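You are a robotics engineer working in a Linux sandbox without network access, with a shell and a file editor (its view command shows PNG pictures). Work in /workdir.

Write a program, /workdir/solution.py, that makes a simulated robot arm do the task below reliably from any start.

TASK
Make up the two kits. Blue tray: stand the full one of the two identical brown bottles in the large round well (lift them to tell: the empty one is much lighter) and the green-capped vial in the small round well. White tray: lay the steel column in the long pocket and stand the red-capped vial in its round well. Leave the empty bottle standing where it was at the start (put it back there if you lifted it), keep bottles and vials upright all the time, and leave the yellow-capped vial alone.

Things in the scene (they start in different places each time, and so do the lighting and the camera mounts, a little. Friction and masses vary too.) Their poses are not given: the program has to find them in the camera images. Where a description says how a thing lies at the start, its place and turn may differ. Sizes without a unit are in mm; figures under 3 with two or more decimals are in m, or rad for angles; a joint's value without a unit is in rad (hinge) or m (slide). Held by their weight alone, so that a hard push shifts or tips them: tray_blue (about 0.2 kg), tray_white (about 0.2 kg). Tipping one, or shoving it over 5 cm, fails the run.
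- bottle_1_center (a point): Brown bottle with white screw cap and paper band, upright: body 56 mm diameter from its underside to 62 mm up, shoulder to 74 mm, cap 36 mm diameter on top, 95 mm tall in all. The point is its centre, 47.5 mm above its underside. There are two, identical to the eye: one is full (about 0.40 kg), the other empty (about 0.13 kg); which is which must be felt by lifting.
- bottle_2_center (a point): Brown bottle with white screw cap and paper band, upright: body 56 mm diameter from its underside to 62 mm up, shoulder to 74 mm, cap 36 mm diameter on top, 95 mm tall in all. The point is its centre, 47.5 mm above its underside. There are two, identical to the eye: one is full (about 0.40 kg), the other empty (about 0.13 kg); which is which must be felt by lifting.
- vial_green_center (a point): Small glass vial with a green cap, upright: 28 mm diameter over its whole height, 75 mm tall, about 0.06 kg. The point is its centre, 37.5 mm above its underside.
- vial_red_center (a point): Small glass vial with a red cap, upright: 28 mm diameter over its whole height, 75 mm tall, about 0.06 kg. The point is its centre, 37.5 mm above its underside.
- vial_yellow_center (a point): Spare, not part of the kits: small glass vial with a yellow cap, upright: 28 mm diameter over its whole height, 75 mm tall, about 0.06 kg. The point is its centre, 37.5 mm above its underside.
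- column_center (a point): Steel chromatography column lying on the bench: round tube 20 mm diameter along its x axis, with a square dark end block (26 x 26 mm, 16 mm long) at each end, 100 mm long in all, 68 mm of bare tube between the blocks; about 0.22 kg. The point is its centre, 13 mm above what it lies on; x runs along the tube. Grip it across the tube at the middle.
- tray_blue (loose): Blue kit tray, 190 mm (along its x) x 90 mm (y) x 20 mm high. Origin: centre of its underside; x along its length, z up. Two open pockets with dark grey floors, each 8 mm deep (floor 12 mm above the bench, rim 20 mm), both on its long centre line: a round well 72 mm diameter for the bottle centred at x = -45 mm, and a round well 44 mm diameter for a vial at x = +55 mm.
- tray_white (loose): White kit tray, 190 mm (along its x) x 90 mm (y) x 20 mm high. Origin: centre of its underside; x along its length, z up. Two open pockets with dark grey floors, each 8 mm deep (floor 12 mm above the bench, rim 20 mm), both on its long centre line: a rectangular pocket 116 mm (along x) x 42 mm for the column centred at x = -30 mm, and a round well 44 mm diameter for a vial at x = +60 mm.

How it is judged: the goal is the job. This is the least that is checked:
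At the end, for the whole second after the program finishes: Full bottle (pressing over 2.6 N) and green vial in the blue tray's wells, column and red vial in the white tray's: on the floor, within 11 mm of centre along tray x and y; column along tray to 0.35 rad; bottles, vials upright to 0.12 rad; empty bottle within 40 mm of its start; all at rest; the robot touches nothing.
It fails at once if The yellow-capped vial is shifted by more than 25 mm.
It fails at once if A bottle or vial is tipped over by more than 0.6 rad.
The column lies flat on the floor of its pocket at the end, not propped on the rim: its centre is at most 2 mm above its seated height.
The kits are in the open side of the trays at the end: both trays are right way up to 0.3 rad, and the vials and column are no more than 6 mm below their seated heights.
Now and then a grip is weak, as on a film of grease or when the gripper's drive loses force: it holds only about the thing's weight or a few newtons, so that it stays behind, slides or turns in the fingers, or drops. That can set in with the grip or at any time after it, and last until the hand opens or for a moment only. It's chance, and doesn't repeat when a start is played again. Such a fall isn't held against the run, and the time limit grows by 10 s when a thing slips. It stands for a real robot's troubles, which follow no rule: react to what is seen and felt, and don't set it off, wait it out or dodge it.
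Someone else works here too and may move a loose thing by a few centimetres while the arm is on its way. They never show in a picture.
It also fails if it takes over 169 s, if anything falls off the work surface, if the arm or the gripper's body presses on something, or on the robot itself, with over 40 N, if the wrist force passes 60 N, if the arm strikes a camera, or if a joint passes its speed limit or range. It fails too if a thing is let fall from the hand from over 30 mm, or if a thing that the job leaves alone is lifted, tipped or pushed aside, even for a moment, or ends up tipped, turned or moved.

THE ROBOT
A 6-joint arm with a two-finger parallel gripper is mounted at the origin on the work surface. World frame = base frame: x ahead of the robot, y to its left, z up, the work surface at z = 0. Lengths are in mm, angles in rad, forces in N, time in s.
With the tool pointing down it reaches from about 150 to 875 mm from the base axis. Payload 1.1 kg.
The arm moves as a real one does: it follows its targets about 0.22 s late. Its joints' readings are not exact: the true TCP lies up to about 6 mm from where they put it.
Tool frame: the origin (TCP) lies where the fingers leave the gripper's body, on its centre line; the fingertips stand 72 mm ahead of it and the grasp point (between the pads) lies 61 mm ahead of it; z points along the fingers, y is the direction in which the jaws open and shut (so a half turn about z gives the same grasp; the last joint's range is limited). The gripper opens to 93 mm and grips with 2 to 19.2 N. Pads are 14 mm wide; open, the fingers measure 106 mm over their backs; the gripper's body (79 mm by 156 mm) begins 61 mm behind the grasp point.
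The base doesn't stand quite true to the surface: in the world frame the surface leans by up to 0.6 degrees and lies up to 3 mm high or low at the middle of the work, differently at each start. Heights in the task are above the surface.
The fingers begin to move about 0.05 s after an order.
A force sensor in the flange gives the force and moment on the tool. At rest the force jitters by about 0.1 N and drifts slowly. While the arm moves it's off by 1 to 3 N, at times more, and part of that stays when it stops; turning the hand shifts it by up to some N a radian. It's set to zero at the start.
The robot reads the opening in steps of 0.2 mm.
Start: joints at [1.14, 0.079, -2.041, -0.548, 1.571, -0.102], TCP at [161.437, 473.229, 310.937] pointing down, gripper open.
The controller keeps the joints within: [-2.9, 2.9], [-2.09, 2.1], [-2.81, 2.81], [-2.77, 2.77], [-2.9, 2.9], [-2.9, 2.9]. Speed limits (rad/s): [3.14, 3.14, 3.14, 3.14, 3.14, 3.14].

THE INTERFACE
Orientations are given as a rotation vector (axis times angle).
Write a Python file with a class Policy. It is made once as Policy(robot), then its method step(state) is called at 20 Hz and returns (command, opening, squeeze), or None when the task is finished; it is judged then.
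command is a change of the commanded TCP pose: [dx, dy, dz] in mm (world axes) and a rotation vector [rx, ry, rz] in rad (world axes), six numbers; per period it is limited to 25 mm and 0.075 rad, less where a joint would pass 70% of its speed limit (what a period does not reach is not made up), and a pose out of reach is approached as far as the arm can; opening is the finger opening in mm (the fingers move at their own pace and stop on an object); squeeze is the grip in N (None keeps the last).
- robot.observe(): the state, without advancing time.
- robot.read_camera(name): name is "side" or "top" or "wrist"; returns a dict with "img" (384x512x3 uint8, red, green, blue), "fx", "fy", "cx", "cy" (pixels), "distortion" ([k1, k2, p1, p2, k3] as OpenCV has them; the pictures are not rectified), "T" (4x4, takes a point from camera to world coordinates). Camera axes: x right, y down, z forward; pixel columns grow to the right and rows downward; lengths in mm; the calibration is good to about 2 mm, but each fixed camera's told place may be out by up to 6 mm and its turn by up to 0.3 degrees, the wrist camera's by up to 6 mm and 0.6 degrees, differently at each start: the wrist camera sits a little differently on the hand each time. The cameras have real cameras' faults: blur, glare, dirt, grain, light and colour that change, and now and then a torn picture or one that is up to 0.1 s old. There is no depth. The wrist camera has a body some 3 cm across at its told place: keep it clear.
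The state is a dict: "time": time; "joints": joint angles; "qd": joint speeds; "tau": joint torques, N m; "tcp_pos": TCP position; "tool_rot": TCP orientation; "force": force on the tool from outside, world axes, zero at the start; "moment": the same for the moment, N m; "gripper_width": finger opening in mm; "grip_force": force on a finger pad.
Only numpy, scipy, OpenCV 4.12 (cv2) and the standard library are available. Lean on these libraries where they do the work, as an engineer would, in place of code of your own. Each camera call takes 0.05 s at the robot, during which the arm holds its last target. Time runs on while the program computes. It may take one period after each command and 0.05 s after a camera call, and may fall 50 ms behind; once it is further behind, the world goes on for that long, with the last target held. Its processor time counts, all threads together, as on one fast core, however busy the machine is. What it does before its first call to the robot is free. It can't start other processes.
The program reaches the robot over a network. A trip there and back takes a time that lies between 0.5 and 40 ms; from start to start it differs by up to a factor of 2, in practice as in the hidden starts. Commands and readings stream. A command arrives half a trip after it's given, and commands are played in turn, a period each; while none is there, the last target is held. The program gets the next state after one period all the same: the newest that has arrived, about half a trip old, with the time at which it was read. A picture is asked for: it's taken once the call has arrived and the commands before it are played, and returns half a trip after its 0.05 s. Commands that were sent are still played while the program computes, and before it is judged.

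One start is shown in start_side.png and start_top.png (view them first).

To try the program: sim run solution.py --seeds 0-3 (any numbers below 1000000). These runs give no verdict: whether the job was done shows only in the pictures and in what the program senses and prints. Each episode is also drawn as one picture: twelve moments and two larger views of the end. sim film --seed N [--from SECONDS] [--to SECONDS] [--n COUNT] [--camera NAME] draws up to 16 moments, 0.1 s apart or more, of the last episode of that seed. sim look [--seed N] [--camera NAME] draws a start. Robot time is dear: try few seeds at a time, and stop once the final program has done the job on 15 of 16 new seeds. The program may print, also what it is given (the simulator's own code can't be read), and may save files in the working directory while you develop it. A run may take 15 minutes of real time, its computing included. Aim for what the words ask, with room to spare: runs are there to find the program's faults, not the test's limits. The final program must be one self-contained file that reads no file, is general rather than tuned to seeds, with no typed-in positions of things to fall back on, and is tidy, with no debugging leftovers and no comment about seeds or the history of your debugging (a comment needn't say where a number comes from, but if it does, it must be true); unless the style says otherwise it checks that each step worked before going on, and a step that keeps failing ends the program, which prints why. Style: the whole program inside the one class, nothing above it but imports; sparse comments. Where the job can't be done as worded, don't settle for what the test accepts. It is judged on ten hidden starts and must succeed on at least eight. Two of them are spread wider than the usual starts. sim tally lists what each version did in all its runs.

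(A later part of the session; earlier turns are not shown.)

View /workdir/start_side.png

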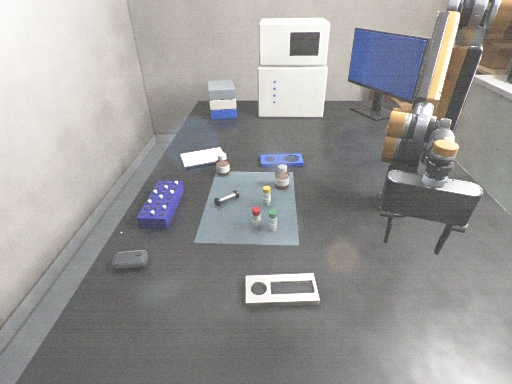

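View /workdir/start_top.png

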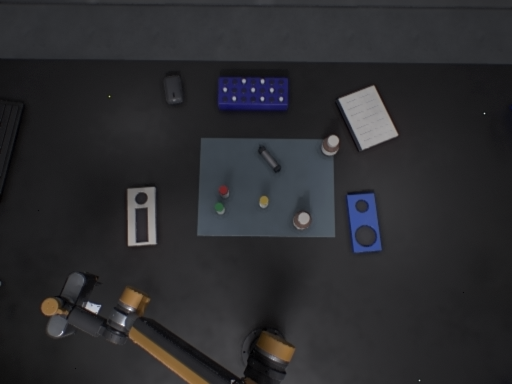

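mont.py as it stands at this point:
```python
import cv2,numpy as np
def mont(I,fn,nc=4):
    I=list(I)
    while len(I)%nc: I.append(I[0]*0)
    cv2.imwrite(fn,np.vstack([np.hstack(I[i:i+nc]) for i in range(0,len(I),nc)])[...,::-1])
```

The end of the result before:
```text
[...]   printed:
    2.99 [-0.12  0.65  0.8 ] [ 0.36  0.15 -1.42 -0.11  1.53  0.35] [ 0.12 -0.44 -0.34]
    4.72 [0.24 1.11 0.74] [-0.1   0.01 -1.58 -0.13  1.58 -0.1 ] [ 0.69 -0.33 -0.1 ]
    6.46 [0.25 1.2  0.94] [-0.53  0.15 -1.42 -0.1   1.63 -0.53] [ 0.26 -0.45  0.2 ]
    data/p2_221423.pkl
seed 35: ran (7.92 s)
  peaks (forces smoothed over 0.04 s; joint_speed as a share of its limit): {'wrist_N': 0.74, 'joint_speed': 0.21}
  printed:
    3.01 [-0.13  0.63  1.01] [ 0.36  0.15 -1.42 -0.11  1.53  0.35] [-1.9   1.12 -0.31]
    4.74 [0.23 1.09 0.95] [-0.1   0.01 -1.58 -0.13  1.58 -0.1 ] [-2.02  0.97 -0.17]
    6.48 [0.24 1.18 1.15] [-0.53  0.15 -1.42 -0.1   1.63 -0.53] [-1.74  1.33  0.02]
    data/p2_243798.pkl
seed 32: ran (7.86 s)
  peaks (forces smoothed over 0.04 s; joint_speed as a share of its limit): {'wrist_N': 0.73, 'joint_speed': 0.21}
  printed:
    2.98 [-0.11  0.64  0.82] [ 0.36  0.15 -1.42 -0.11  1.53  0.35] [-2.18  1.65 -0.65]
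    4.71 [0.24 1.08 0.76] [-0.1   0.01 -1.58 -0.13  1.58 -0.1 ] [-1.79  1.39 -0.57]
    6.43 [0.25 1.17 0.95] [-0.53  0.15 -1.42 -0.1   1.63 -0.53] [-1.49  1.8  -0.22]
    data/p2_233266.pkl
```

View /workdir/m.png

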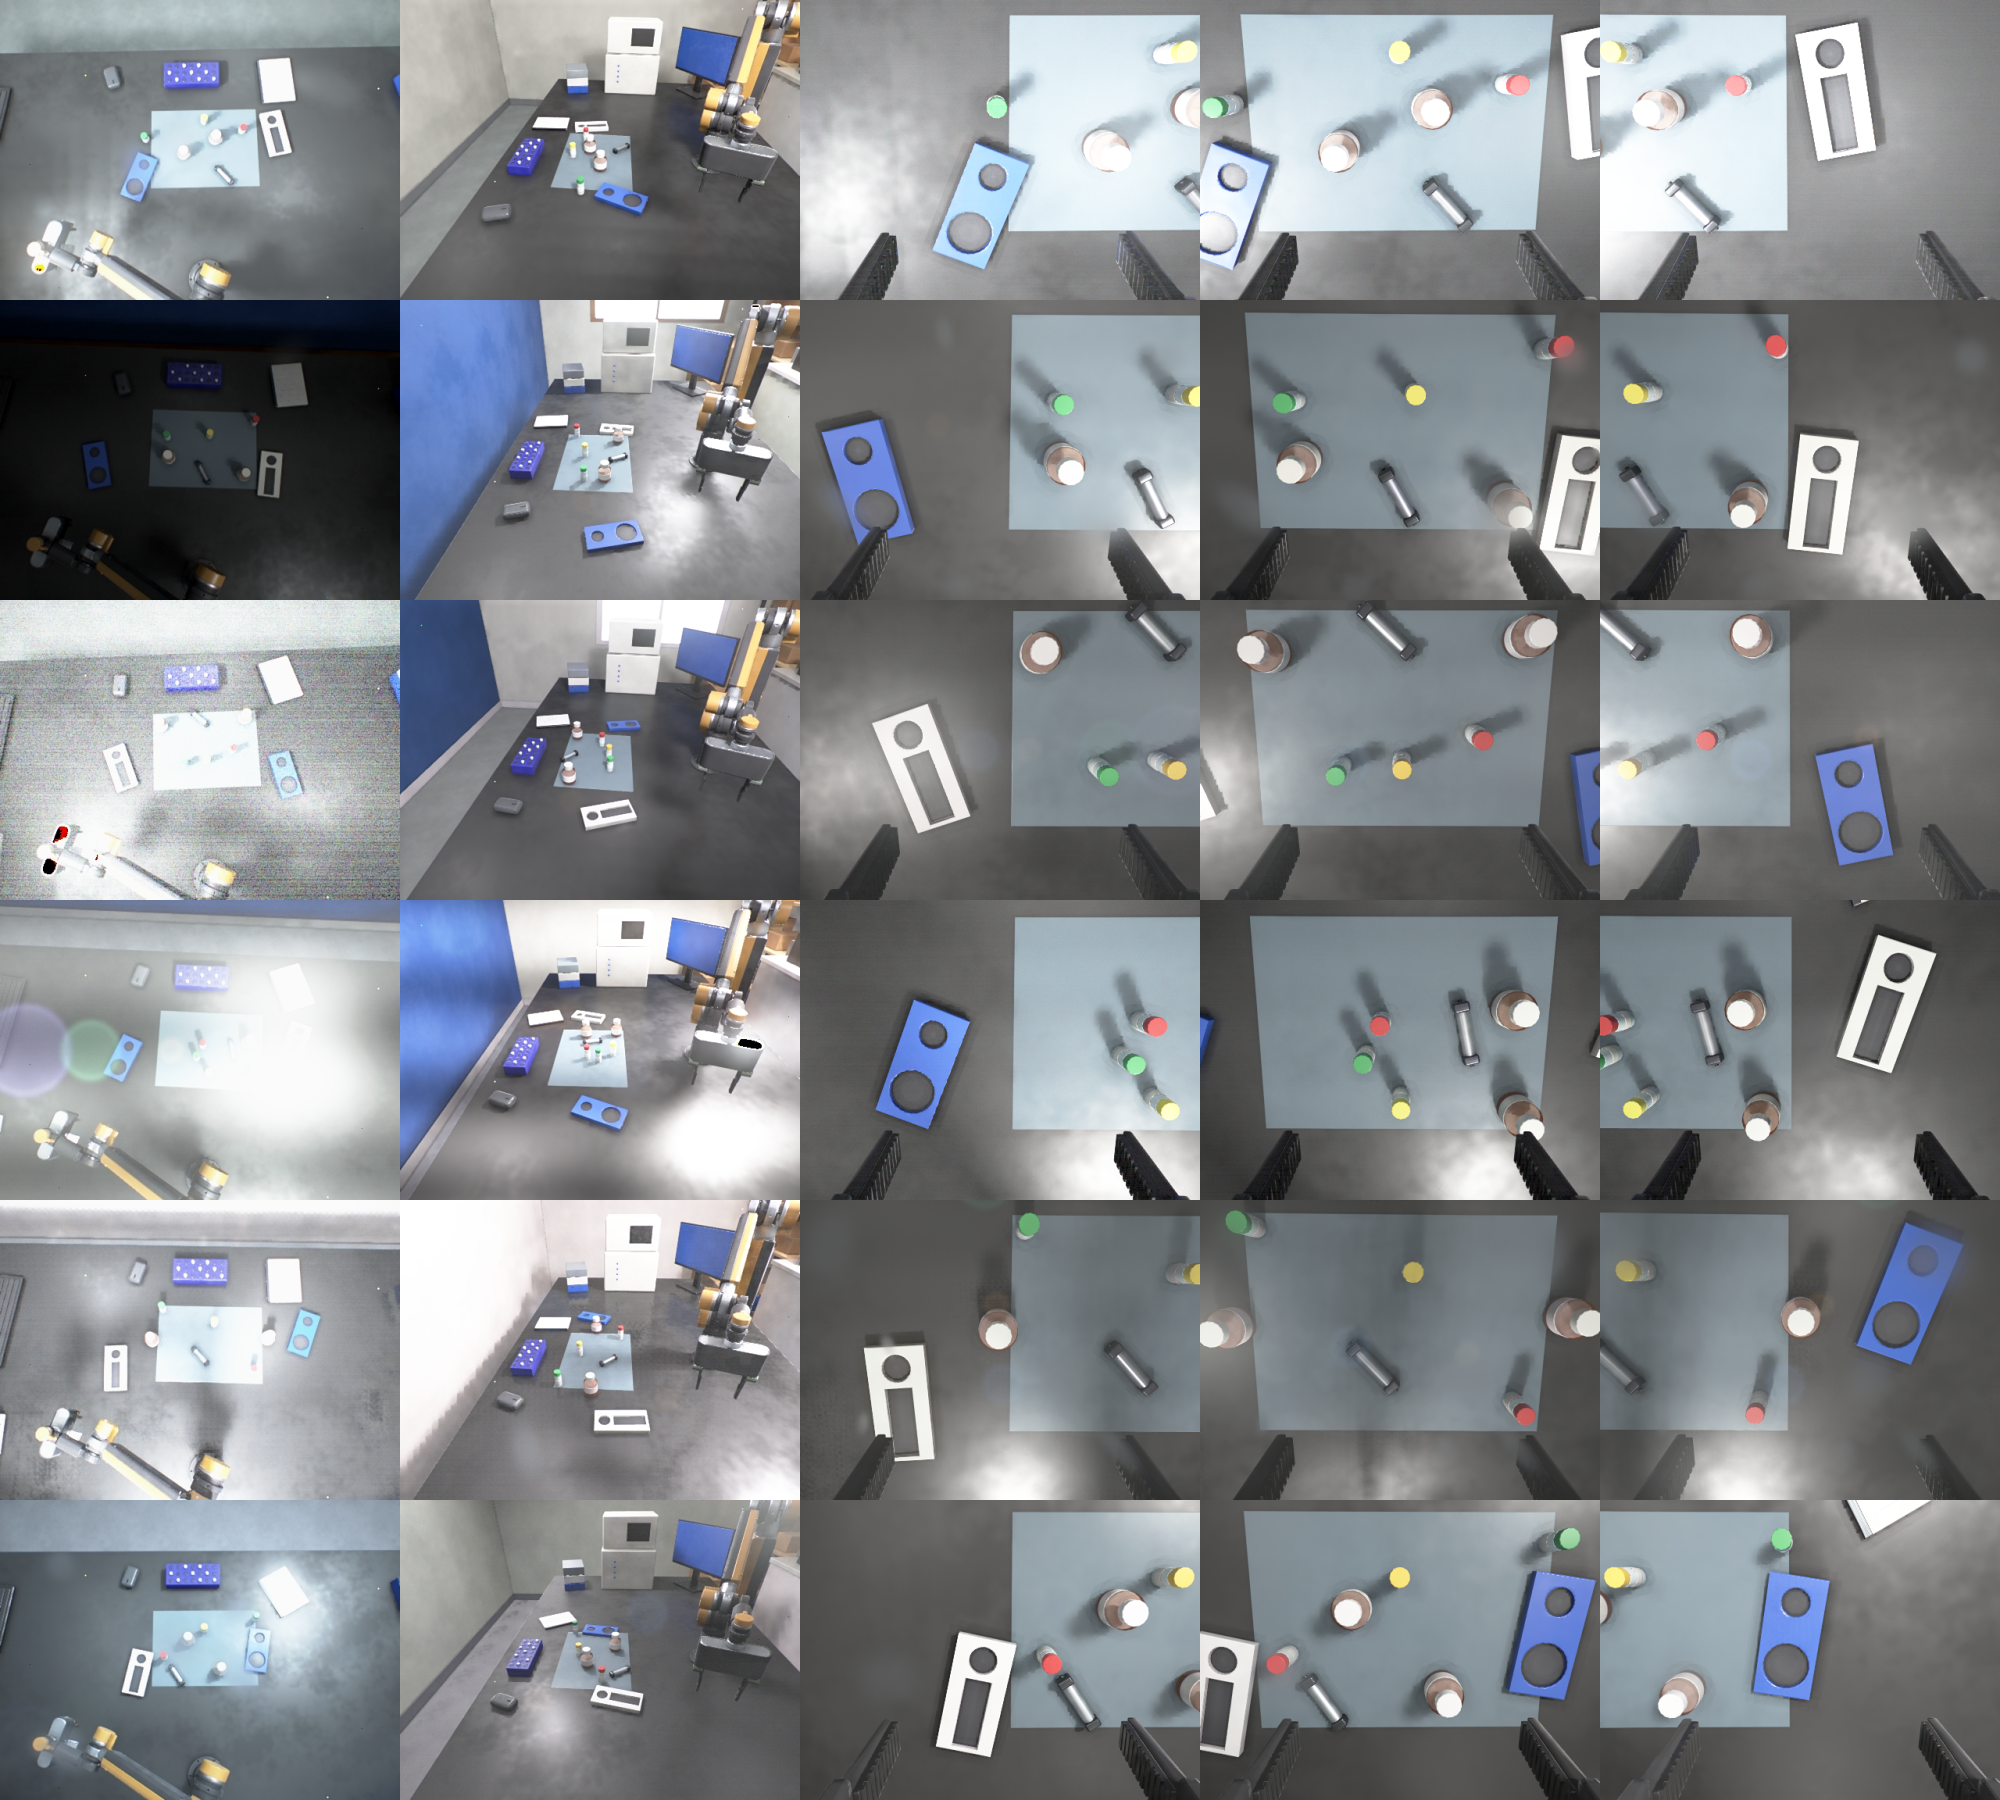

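```bash
cd /workdir; python3 -c "
import pickle
from mont import *
g=lambda f,i:pickle.load(open('data/'+f+'.pkl','rb'))[0][i]['img']
z=lambda im,x,y:cv2.resize(im[y:y+160,x:x+200],None,fx=3,fy=3,interpolation=cv2.INTER_CUBIC)
mont([z(g('p1_225021',8),220,150),z(g('p1_222684',8),300,0),z(g('p1_225856',8),0,0),z(g('p1_232594',4),110,60),z(g('p1_225021',4),220,30),z(g('p1_232594',14),170,224)],'m.png',3)"
```

View /workdir/m.png

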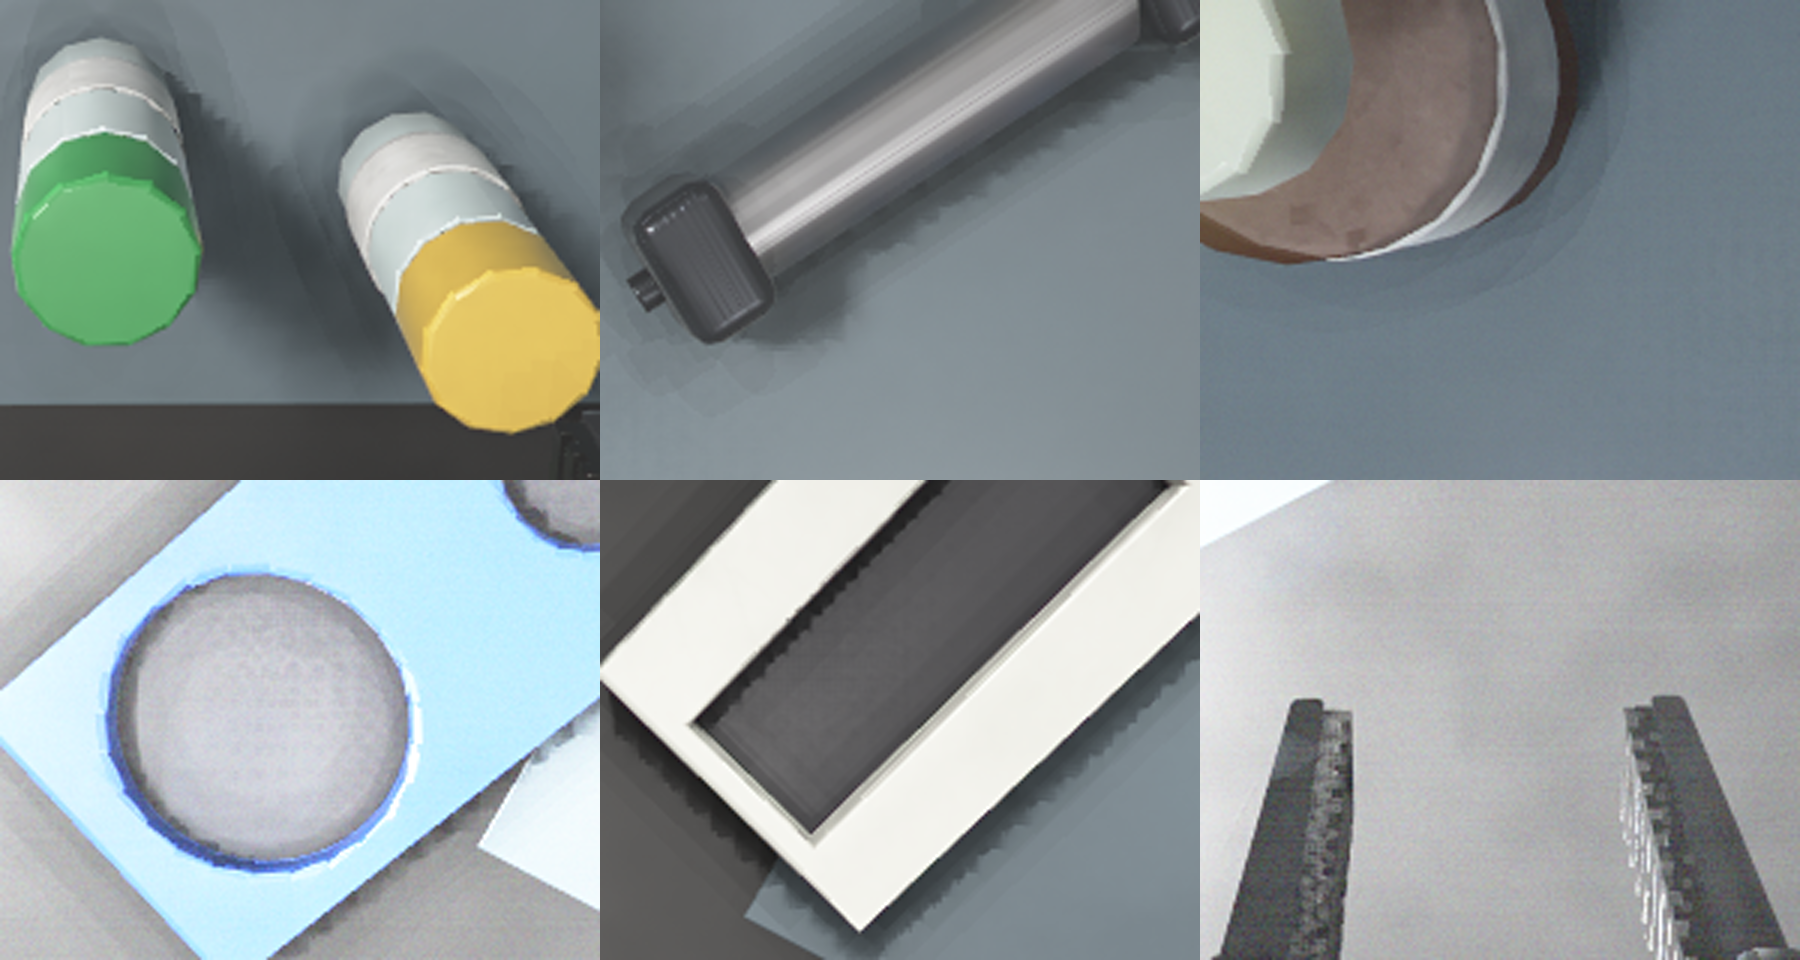

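```bash
cd /workdir; cat > head.txt <<'E'
import itertools

import cv2
import numpy as np
from scipy.ndimage import maximum_filter, maximum_filter1d, uniform_filter1d
from scipy.optimize import least_squares
from scipy.spatial.transform import Rotation


class Policy:
    """Makes up the two kits, guided by edge models fitted to wrist pictures.

    A thing's pose is (x, y, z of its underside, yaw). The hand's pose is
    (x, y, z of the grasp point, yaw, roll), roll being its lean across the jaws.
    """

    class Failure(Exception):
        pass

    DT = 0.05
    GRASP, TIP = 61.0, 11.0
    OPEN, SQUEEZE = 93.0, 19.2
    TRAVEL_Z, SURVEY_Z = 140.0, 560.0
    RIM, SEAT = 20.0, 12.0
    LOW, HIGH = 12.0, 28.0  # carrying heights over the bench and over a tray
    FULL_WEIGHT, EMPTY_WEIGHT = 3.9, 1.3

    KIND = {"blue tray": "blue", "white tray": "white", "bottle A": "bottle", "bottle B": "bottle",
            "green vial": "vial", "red vial": "vial", "yellow vial": "vial", "column": "column"}
    TRAYS = ("blue tray", "white tray")
    BOTTLES = ("bottle A", "bottle B")
    HUE = {"red vial": 0, "yellow vial": 52, "green vial": 132, "blue tray": 218}
    # Rounded box round each kind: half length, half width, rounding radius, height.
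    HULL = {"blue": (95, 45, 0, 20), "white": (95, 45, 0, 20), "bottle": (0, 0, 28, 95),
            "vial": (0, 0, 14, 75), "column": (50, 13, 0, 26)}
    # Visible rings (radius, height), top first.
    RINGS = {"bottle": ((17.8, 95), (27.8, 61), (27.8, 1)), "vial": ((13.3, 75), (13.7, 61), (13.7, 1))}
    # Tray, centre along it, half length, half width, rounding radius.
    POCKET = {"bottle": ("blue tray", -45, 0, 0, 36), "green vial": ("blue tray", 55, 0, 0, 22),
              "column": ("white tray", -30, 58, 21, 0), "red vial": ("white tray", 60, 0, 0, 22)}
    # Width between the pads, height of the grasp point above the underside.
    GRIP = {"bottle": (56, 46), "vial": (28, 44), "column": (20, 15.5)}

E
cat > vision.txt <<'E'
    # ---------------------------------------------------------------- geometry

    @staticmethod
    def wrap(angle):
        return (angle + np.pi) % (2 * np.pi) - np.pi

    @staticmethod
    def place(points, pose):
        c, s = np.cos(pose[3]), np.sin(pose[3])
        return np.asarray(points, float) @ np.array([[c, s, 0], [-s, c, 0], [0, 0, 1]]) + pose[:3]

    @staticmethod
    def local(points, pose):
        c, s = np.cos(pose[3]), np.sin(pose[3])
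        return (points - pose[:3]) @ np.array([[c, -s, 0], [s, c, 0], [0, 0, 1]])

    @staticmethod
    def box(x, y, z, spacing=1e3):
        axes = [np.linspace(a, b, int(np.ceil(abs(b - a) / spacing)) + 1) for a, b in (x, y, z)]
        return np.array(list(itertools.product(*axes)))

    @staticmethod
    def outside(points, hx, hy, radius):
        """Signed distance in plan from a rounded rectangle."""
        dx, dy = np.abs(points[..., 0]) - hx, np.abs(points[..., 1]) - hy
        return np.hypot(np.maximum(dx, 0), np.maximum(dy, 0)) + np.minimum(np.maximum(dx, dy), 0) - radius

    def tool_frame(self, hand):
        frame = np.eye(4)
        frame[:3, :3] = Rotation.from_euler("ZX", [hand[3], np.pi + hand[4]]).as_matrix()
        frame[:3, 3] = hand[:3] - self.GRASP * frame[:3, 2]
        return frame

    def floor(self, xy):
        """Bench height in the arm's own readings, interpolated between the trays."""
        if len(self.levels) < 2:
            return next((p[2] for p in self.levels.values()), 0.0)
        a, b = self.levels.values()
        span = (b - a)[:2]
        return a[2] + (b - a)[2] * np.clip((xy[:2] - a[:2]) @ span / (span @ span), -0.2, 1.2)

    def support(self, xy):
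        """Height of whatever a thing at xy would stand on."""
        point = np.r_[xy[:2], 0]
        for tray, cx, *shape in self.POCKET.values():
            if tray in self.poses and self.outside(self.local(point, self.poses[tray]) - (cx, 0, 0), *shape) < -5:
                return self.floor(xy) + self.SEAT
        return self.floor(xy) + (self.RIM if self.tray_distance(point) < 0 else 0)

    def tray_distance(self, points):
        return np.min([np.full(points.shape[:-1], np.inf)] + [
            self.outside(self.local(points, self.poses[t]), *self.HULL["blue"][:3])
            for t in self.TRAYS if t in self.poses], axis=0)

    # ------------------------------------------------------------- edge models

    @staticmethod
    def contour(cx, hx, hy, radius, z, spacing=3.0):
        """Points and outward normals, as rows of six, of a level circle or rectangle."""
        if radius:
            a = np.linspace(0, 2 * np.pi, 48, endpoint=False)
            return np.c_[cx + radius * np.cos(a), radius * np.sin(a), 0 * a + z, np.cos(a), np.sin(a), 0 * a]
        xs, ys = (np.linspace(2.5 - h, h - 2.5, int(2 * h / spacing)) for h in (hx, hy))
        return np.array([row for s in (-1, 1) for row in
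                         [(cx + x, s * hy, z, 0, s, 0) for x in xs] + [(cx + s * hx, y, z, s, 0, 0) for y in ys]])

    def build_template(self, name):
        """The edges that show from anywhere above."""
        kind = self.KIND[name]
        if kind in self.RINGS:
            rings = self.RINGS[kind][:2 if kind == "bottle" else 1]
            return np.vstack([self.contour(0, 0, 0, r, z) for r, z in rings])
        if kind == "column":
            tube = [(x, 10 * s, 16, 0, s, 0) for s in (-1, 1) for x in np.linspace(-28, 28, 18)]
            return np.vstack([tube] + [self.contour(x, 8, 13, 0, 16, 1.8) for x in (-42, 42)])
        pockets = [self.contour(*shape, self.RIM) * (1, 1, 1, -1, -1, 1)
                   for tray, *shape in self.POCKET.values() if tray == name]
        return np.vstack([self.contour(0, 95, 45, 0, self.RIM, 5)] + pockets)

    def outline(self, name, pose, view):
        """Points and tangents, in the thing's frame, of the edges that this view shows."""
        kind, eye = self.KIND[name], self.local(view["T"][:3, 3], pose)
        up, along = np.array([0, 0, 1.0]), np.array([1.0, 0, 0])
        parts = []
        if kind in self.RINGS:
            rings = self.RINGS[kind]
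            for i, (r, z) in enumerate(rings):
                ring = self.contour(0, 0, 0, r, z)
                for top_r, top_z in rings[:i]:
                    for level in np.linspace(z + 2, top_z, 6):
                        ray = ring[:, :2] + (eye[:2] - ring[:, :2]) * (level - z) / (eye[2] - z)
                        ring = ring[np.linalg.norm(ray, axis=1) > top_r]
                parts.append(np.c_[ring[:, :3], np.cross(ring[:, 3:], up)])
        elif kind == "column":
            side = np.cross(along, eye - 13 * up)
            side *= 10 / np.linalg.norm(side)
            parts.append([np.r_[x * along + 13 * up + s * side, along]
                          for s in (-1, 1) for x in np.linspace(-28, 28, 16)])
            for x in (-42, 42):
                block = self.contour(x, 8, 13, 0, 23, 1.8)
                facing = np.sum((eye - block[:, :3]) * block[:, 3:], axis=1) > 0
                inner = block[:, 3] * x < 0
                block[facing & ~inner, 2] = 3
                parts.append(np.c_[block[:, :3], np.cross(block[:, 3:], up)])
        else:
            rim = self.templates[name]
            foot = rim[np.sum((eye - rim[:, :3]) * rim[:, 3:], axis=1) > 0]
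            foot[:, 2] = np.where(self.outside(foot, 94, 44, 0) > 0, 0, self.SEAT)
            parts = [np.c_[e[:, :3], np.cross(e[:, 3:], up)] for e in (rim, foot)]
        edges = np.vstack(parts)
        shown = self.sample(view["free"], self.project(self.place(edges[:, :3], pose), view)) > 0.99
        return edges[shown], shown.mean()

    # ------------------------------------------------------------------ vision

    @staticmethod
    def project(points, view):
        p = (points - view["T"][:3, 3]) @ view["T"][:3, :3]
        x, y = np.moveaxis(np.clip(p[..., :2] / np.maximum(p[..., 2:], 1), -2, 2), -1, 0)
        k1, k2, p1, p2, k3 = view["distortion"]
        r2 = x * x + y * y
        gain = 1 + r2 * (k1 + r2 * (k2 + r2 * k3))
        return np.stack([(x * gain + 2 * p1 * x * y + p2 * (r2 + 2 * x * x)) * view["fx"] + view["cx"],
                         (y * gain + 2 * p2 * x * y + p1 * (r2 + 2 * y * y)) * view["fy"] + view["cy"]], -1)

    @staticmethod
    def sample(image, pixels):
        grid = pixels.astype(np.float32).reshape(len(pixels), -1, 2)
        return cv2.remap(image, grid, None, cv2.INTER_LINEAR).reshape(pixels.shape[:-1] + image.shape[2:])

    @staticmethod
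    def edge_field(image, sigma):
        """Edge direction as a doubled angle, of a length that saturates with contrast."""
        image = cv2.GaussianBlur(image, (0, 0), 0.7)
        gx, gy = (cv2.Scharr(image, cv2.CV_32F, d, 1 - d, scale=1 / 32) for d in (1, 0))
        xx, yy, xy = (cv2.transform(g, np.ones((1, 3))) for g in (gx * gx, gy * gy, gx * gy))
        size = np.sqrt(xx + yy) + 1e-3
        field = np.dstack([xx - yy, 2 * xy]) / (size * (size + 6))[..., None]
        return cv2.GaussianBlur(field, (0, 0), sigma)

    def make_view(self, picture, width, hidden=()):
        """Corrects the camera's pose and masks the fingers and any hidden solids."""
        view = dict(picture, told=picture["T"], T=picture["T"] @ self.mount, img=picture["img"].astype(np.float32))
        view["tool"] = tool = picture["T"] @ self.tool_in_camera
        free = np.zeros(view["img"].shape[:2], np.float32)
        free[4:-4, 4:-4] = 1
        fingers = [self.box((-11, 11), (s * (width / 2 - 2), s * (width / 2 + 11)), (0, 74)) for s in (-1, 1)]
        for solid in [f @ tool[:3, :3].T + tool[:3, 3] for f in fingers] + list(hidden):
            cv2.fillConvexPoly(free, cv2.convexHull(self.project(solid, view).astype(np.int32)), 0)
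        view["free"], view["edges"] = free, self.edge_field(view["img"], 0.5)
        return view

    def image_edges(self, edges, pose, view):
        pixels = self.project(self.place(edges[:, :3], pose), view)
        step = self.project(self.place(edges[:, :3] + edges[:, 3:], pose), view) - pixels
        return pixels, step[:, ::-1] * (1, -1) / np.linalg.norm(step, axis=1, keepdims=True)

    def edge_score(self, edges, pose, view):
        pixels, n = self.image_edges(edges, pose, view)
        doubled = np.c_[n[:, 0] ** 2 - n[:, 1] ** 2, 2 * n[:, 0] * n[:, 1]]
        return np.sum(self.sample(view["edges"], pixels) * doubled) / len(edges)

    def colour_score(self, name, pose, view):
        kind = self.KIND[name]
        if kind == "column":
            return 1.0
        top = self.HULL[kind][3]
        face = (np.array([(x, y, top) for x in range(-90, 91, 15) for y in (-41, 41)]) if name in self.TRAYS
                else self.contour(0, 0, 0, 0.7 * self.RINGS[kind][0][0], top)[:, :3])
        pixels = self.project(self.place(face, pose), view)
        pixels = pixels[self.sample(view["free"], pixels) > 0.99]
        if not len(pixels):
            return 0.0
        hue, saturation, value = cv2.cvtColor(self.sample(view["img"], pixels)[None] / 255, cv2.COLOR_RGB2HSV)[0].T
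        if name in self.HUE:
            off = np.abs((hue - self.HUE[name] + 180) % 360 - 180)
            match = np.clip((36 - off) / 16, 0, 1) * np.clip((saturation - 0.08) / 0.14, 0, 1)
        else:
            match = np.clip((0.4 - saturation) / 0.15, 0, 1) * np.clip(value / 0.5, 0, 1)
        return 0.6 + 0.4 * match.mean() if name in self.TRAYS else match.mean()

    def candidates(self, name, view, centre, reach, yaws, cell):
        """The best few poses near centre, by matching edge directions in rectified pictures."""
        template = self.templates[name]
        half = int(np.linalg.norm(template[:, :2], axis=1).max() / cell) + 2
        nx, ny = (int(r / cell) + half for r in reach)
        gx, gy = np.meshgrid(centre[0] + cell * np.arange(-nx, nx + 1), centre[1] + cell * np.arange(-ny, ny + 1))
        shrink = cell * view["fx"] / (view["T"][2, 3] - template[0, 2])
        smooth = cv2.GaussianBlur(view["img"], (0, 0), 0.4 * shrink)
        layers = []
        for z in np.unique(template[:, 2]):
            pixels = self.project(np.dstack([gx, gy, 0 * gx + centre[2] + z]), view)
            free = cv2.erode(self.sample(view["free"], pixels), np.ones((3, 3)))
            field = self.edge_field(self.sample(smooth, pixels), 0.5) * free[..., None]
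            layers.append((template[template[:, 2] == z], field))
        scores = np.zeros((len(yaws), 2 * (ny - half) + 1, 2 * (nx - half) + 1), np.float32)
        for score, yaw in zip(scores, yaws):
            for edges, field in layers:
                cells = np.rint(self.place(edges[:, :3], np.array([0, 0, 0, yaw])) / cell).astype(int) + half
                angle = 2 * (np.arctan2(edges[:, 4], edges[:, 3]) + yaw)
                kernel = np.zeros((2 * half + 1, 2 * half + 1, 2), np.float32)
                np.add.at(kernel, (cells[:, 1], cells[:, 0]), np.c_[np.cos(angle), np.sin(angle)])
                score += cv2.matchTemplate(field, kernel, cv2.TM_CCORR)
        best = scores.max(axis=0)
        peaks = sorted(np.argwhere((best == maximum_filter(best, 5)) & (best > 0)), key=lambda p: -best[tuple(p)])
        rated = []
        for i, j in peaks[:20]:
            pose = np.array([gx[0, j + half], gy[i + half, 0], centre[2], yaws[scores[:, i, j].argmax()]])
            rated.append((best[i, j] * self.colour_score(name, pose, view), pose))
        rated.sort(key=lambda r: -r[0])
        return [pose for value, pose in rated[:3] if value > 0.6 * rated[0][0]]

    def match_edges(self, edges, pose, view, reach):
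        """For each model point the picture's edge along its normal, and a weighted normal."""
        pixels, normals = self.image_edges(edges, pose, view)
        offsets = np.arange(-reach - 1, reach + 1.1, 0.25)
        profile = self.sample(view["img"], pixels[:, None] + offsets[:, None] * normals[:, None])
        contrast = np.linalg.norm(profile[:, 8:] - profile[:, :-8], axis=2)
        offsets = offsets[4:-4]
        best = np.argmax(contrast * np.exp(-0.7 * (offsets / reach) ** 2), axis=1)
        strength = contrast[np.arange(len(best)), best]
        return pixels + offsets[best, None] * normals, normals * (strength / (strength + 15))[:, None]

    def misfit(self, edges, pose, view, found, normals):
        return np.sum((self.project(self.place(edges[:, :3], pose), view) - found) * normals, axis=1)

    def refine(self, name, pose, view, fit_height=False):
        """Fits the pose to the picture's edges; returns its score and the pose."""
        axes = np.eye(4)[[True, True, fit_height, self.KIND[name] not in self.RINGS]]
        for reach in (5, 3, 2):
            edges, share = self.outline(name, pose, view)
            if len(edges) < 20:
                return 0.0, pose
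            matched = self.match_edges(edges, pose, view, reach)
            fit = least_squares(lambda d: np.r_[self.misfit(edges, pose + d @ axes, view, *matched), 0.2 * d],
                                np.zeros(len(axes)), loss="soft_l1", f_scale=0.5, x_scale="jac", max_nfev=8)
            pose = pose + fit.x @ axes
        enough = 0.35 if name in self.TRAYS and name in self.poses else 0.85
        return self.edge_score(edges, pose, view) * self.colour_score(name, pose, view) * min(1, share / enough), pose

    def detect_all(self, view):
        """Everything that might show in a survey picture, as (score, name, pose)."""
        eye, axis = view["T"][:3, 3], view["T"][:3, 2]
        centre = eye - axis * (eye[2] - self.floor(eye)) / axis[2]
        found = []
        for name, kind in self.KIND.items():
            if name == self.BOTTLES[1]:
                continue
            yaws = ([0.0] if kind in self.RINGS else np.arange(0, np.pi, 0.1) if kind == "column"
                    else np.arange(-np.pi, np.pi, 0.09))
            cell = 4.0 if name in self.TRAYS else 2.0
            for pose in self.candidates(name, view, centre, (0.42 * eye[2], 0.52 * eye[2]), yaws, cell):
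                score, pose = self.refine(name, pose, view)
                found.append((score, name, pose))
        return found

    def assign(self, found):
        """Gives each name its best detection that does not lie on another thing."""
        poses = {}
        for score, name, pose in sorted(found, key=lambda f: -f[0]):
            if name in poses and name == self.BOTTLES[0]:
                name = self.BOTTLES[1]
            apart = 80 if name in self.TRAYS else 52 if name == self.BOTTLES[1] else 25
            rivals = [p for n, p in poses.items() if (n in self.TRAYS) == (name in self.TRAYS)
                      and (name != self.BOTTLES[1] or n in self.BOTTLES)]
            if score > 0.3 and name not in poses and all(np.linalg.norm((pose - p)[:2]) > apart for p in rivals):
                poses[name] = pose
        return poses

E
cat > t1.py <<'E'
import pickle,sys,time,glob
from mont import *
exec(open('head.txt').read()+open('vision.txt').read())
np.set_printoptions(precision=1,suppress=True,linewidth=170)
I=[]
for s in (0,8,9,11,18,39,35,32):
    P,L=pickle.load(open(f'data/s2_{s}.pkl','rb'))
    p=Policy(); p.mount=np.eye(4); p.levels={}; p.poses={}; p.templates={n:p.build_template(n) for n in p.KIND}
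    st=P[7]['st'];H=np.eye(4);H[:3,:3]=Rotation.from_rotvec(st['tool_rot']).as_matrix();H[:3,3]=st['tcp_pos']
    p.tool_in_camera=np.linalg.inv(P[7]['T'])@H
    F=[];t=time.process_time()
    V=[p.make_view(P[i],93) for i in (6,8,10)]
    for v in V: F+=p.detect_all(v)
    A=p.assign(F); print('seed',s,time.process_time()-t)
    for n in p.KIND:
        if n not in A: print('MISSING',n); continue
        same=[A[m] for m in A if m[:6]==n[:6]]
        f=[x for x in F if x[1][:6]==n[:6]]
        print('  ',n,A[n],[f'{x[0]:.2f}' for x in f if np.linalg.norm((x[2]-A[n])[:2])<10],'false',[f'{x[0]:.2f}' for x in f if min(np.linalg.norm((x[2]-a)[:2]) for a in same)>=10 and x[0]>.15])
E
OMP_NUM_THREADS=1 python3 t1.py
```

```text
seed 0 2.375087118
   blue tray [408.3 283.4   0.   -0.4] ['0.80', '0.48'] false ['0.24', '0.33']
   white tray [ 591.9 -304.9    0.     0.2] ['0.36', '0.82'] false ['0.43', '0.43', '0.24', '0.49']
   bottle A [571.5 -45.2   0.    0. ] ['0.66', '0.58'] false ['0.44', '0.31', '0.50', '0.40', '0.25']
   bottle B [507.3  91.2   0.    0. ] ['0.60'] false ['0.44', '0.31', '0.50', '0.40', '0.25']
   green vial [575.2 254.9   0.    0. ] ['0.70', '0.63'] false []
   red vial [ 605.7 -162.1    0.     0. ] ['0.76', '0.71'] false []
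   yellow vial [649.2   2.2   0.    0. ] ['0.40', '0.70', '0.22', '0.24'] false []
   column [412.6 -77.4   0.    0.7] ['0.52', '0.46'] false ['0.26', '0.22', '0.33', '0.29', '0.24', '0.34', '0.29']
seed 8 2.419954986
   blue tray [449.5 459.8   0.    0.2] ['0.81'] false ['0.39', '0.19', '0.15', '0.35']
   white tray [ 429.1 -285.     0.    -0.1] ['0.63', '0.87'] false ['0.22', '0.29', '0.18', '0.36', '0.52']
   bottle A [490.  152.9   0.    0. ] ['0.68', '0.70'] false ['0.35', '0.38', '0.46']
   bottle B [ 424.6 -168.8    0.     0. ] ['0.69'] false ['0.35', '0.38', '0.46']
   green vial [581.2 162.8   0.    0. ] ['0.66', '0.67'] false []
   red vial [ 658.4 -216.9    0.     0. ] ['0.63', '0.82'] false ['0.15']
   yellow vial [592.  -21.4   0.    0. ] ['0.34', '0.52', '0.85', '0.70'] false []
   column [428.7   1.2   0.    0.5] ['0.43', '0.34', '0.49'] false ['0.34', '0.25', '0.33', '0.36', '0.39', '0.38']
seed 9 2.4620543449999994
   blue tray [ 411.8 -338.9    0.     0.2] ['0.82'] false ['0.33', '0.19', '0.26']
   white tray [471.3 373.5   0.    0.3] ['0.81'] false ['0.47', '0.19', '0.27', '0.23']
   bottle A [649.3 193.    0.    0. ] ['0.77', '0.66'] false ['0.40', '0.37']
   bottle B [ 672.1 -180.5    0.     0. ] ['0.69', '0.72'] false ['0.40', '0.37']
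   green vial [475.9  93.6   0.    0. ] ['0.66', '0.64'] false []
   red vial [ 528.8 -116.7    0.     0. ] ['0.72', '0.70'] false []
   yellow vial [486.  -2.   0.   0.] ['0.67', '0.71', '0.44'] false []
   column [681.3  19.2   0.    0.8] ['0.40', '0.38'] false ['0.32', '0.32', '0.29', '0.27', '0.35', '0.31']
seed 11 2.365542067999999
   blue tray [477.4 374.4   0.   -0.4] ['0.86'] false ['0.34']
   white tray [ 572.5 -379.6    0.    -0.3] ['0.89'] false ['0.29', '0.15', '0.19']
   bottle A [ 569.4 -169.6    0.     0. ] ['0.69', '0.75'] false ['0.37', '0.22']
   bottle B [ 404.7 -189.4    0.     0. ] ['0.68'] false ['0.37', '0.22']
   green vial [494.8  54.    0.    0. ] ['0.65', '0.68'] false []
   red vial [548.   31.1   0.    0. ] ['0.70', '0.68', '0.59'] false ['0.18', '0.21']
   yellow vial [425.6  -0.9   0.    0. ] ['0.54', '0.73', '0.68'] false []
   column [ 531.3 -105.     0.     0.2] ['0.39', '0.43', '0.54'] false ['0.30', '0.26', '0.27', '0.24', '0.28', '0.33']
seed 18 2.415988670999999
   blue tray [ 587.6 -414.5    0.    -0.3] ['0.68'] false ['0.32', '0.19']
   white tray [414.1 410.7   0.    0.1] ['0.75'] false ['0.20', '0.22', '0.32']
   bottle A [539.6 252.9   0.    0. ] ['0.69', '0.55'] false ['0.33']
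   bottle B [ 559.  -250.3    0.     0. ] ['0.59', '0.69'] false ['0.33']
   green vial [685.3 211.8   0.    0. ] ['0.69', '0.57'] false []
   red vial [ 418.6 -182.7    0.     0. ] ['0.44', '0.65'] false []
   yellow vial [623.2 -17.1   0.    0. ] ['0.30', '0.48', '0.79', '0.59'] false []
   column [459.6 380.7   0.    0.1] ['0.34'] false ['0.33', '0.26', '0.28', '0.25', '0.20', '0.22', '0.26', '0.31']
seed 39 2.2456695170000014
   blue tray [ 524.2 -234.5    0.    -0.2] ['0.82', '0.87'] false ['0.34', '0.21']
   white tray [428.7 289.7   0.   -0.2] ['0.89', '0.80'] false ['0.22', '0.25']
   bottle A [570.3  70.3   0.    0. ] ['0.68', '0.76'] false ['0.37', '0.34', '0.34']
   bottle B [440.5 -67.8   0.    0. ] ['0.70', '0.47'] false ['0.37', '0.34', '0.34']
   green vial [ 667.  -224.6    0.     0. ] ['0.65', '0.68'] false []
   red vial [494.7 177.4   0.    0. ] ['0.74', '0.75'] false []
   yellow vial [616.2   1.4   0.    0. ] ['0.72', '0.87', '0.73'] false []
   column [416.9 123.1   0.    0.6] ['0.57', '0.45'] false ['0.43', '0.45', '0.31', '0.27', '0.23', '0.25', '0.29']
seed 35 2.302828561
   blue tray [ 403.  -285.7    0.     0.4] ['0.58', '0.68'] false ['0.32', '0.24', '0.32']
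   white tray [508.1 417.9   0.    0.3] ['0.86'] false ['0.39', '0.18']
   bottle A [430.1  78.    0.    0. ] ['0.65'] false ['0.46', '0.39', '0.44', '0.29']
   bottle B [ 409.7 -160.8    0.     0. ] ['0.62'] false ['0.46', '0.39', '0.44', '0.29']
   green vial [630.5  46.7   0.    0. ] ['0.68', '0.69'] false []
   red vial [528.3 -41.2   0.    0. ] ['0.77', '0.69'] false ['0.28']
   yellow vial [589.1  -3.3   0.    0. ] ['0.67', '0.83', '0.68'] false []
   column [490.1  19.1   0.    1. ] ['0.47', '0.45', '0.45', '0.24', '0.28', '0.47'] false ['0.33', '0.30', '0.33']
seed 32 2.2724428480000007
   blue tray [ 471.6 -330.4    0.    -0.2] ['0.84'] false ['0.32', '0.16']
   white tray [465.2 405.9   0.    0.1] ['0.78'] false ['0.47', '0.28', '0.20', '0.20']
   bottle A [514.1 -88.6   0.    0. ] ['0.71', '0.65'] false ['0.47', '0.38', '0.31']
   bottle B [410.8 270.    0.    0. ] ['0.70'] false ['0.47', '0.38', '0.31']
   green vial [ 580.3 -158.3    0.     0. ] ['0.72', '0.67'] false []
   red vial [716.   97.9   0.    0. ] ['0.47'] false ['0.20', '0.17', '0.27', '0.19']
   yellow vial [443.8 -41.5   0.    0. ] ['0.68', '0.66'] false ['0.25']
   column [408.1 365.    0.    0.1] ['0.35'] false ['0.33', '0.29', '0.17', '0.19', '0.31', '0.35', '0.33']
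```

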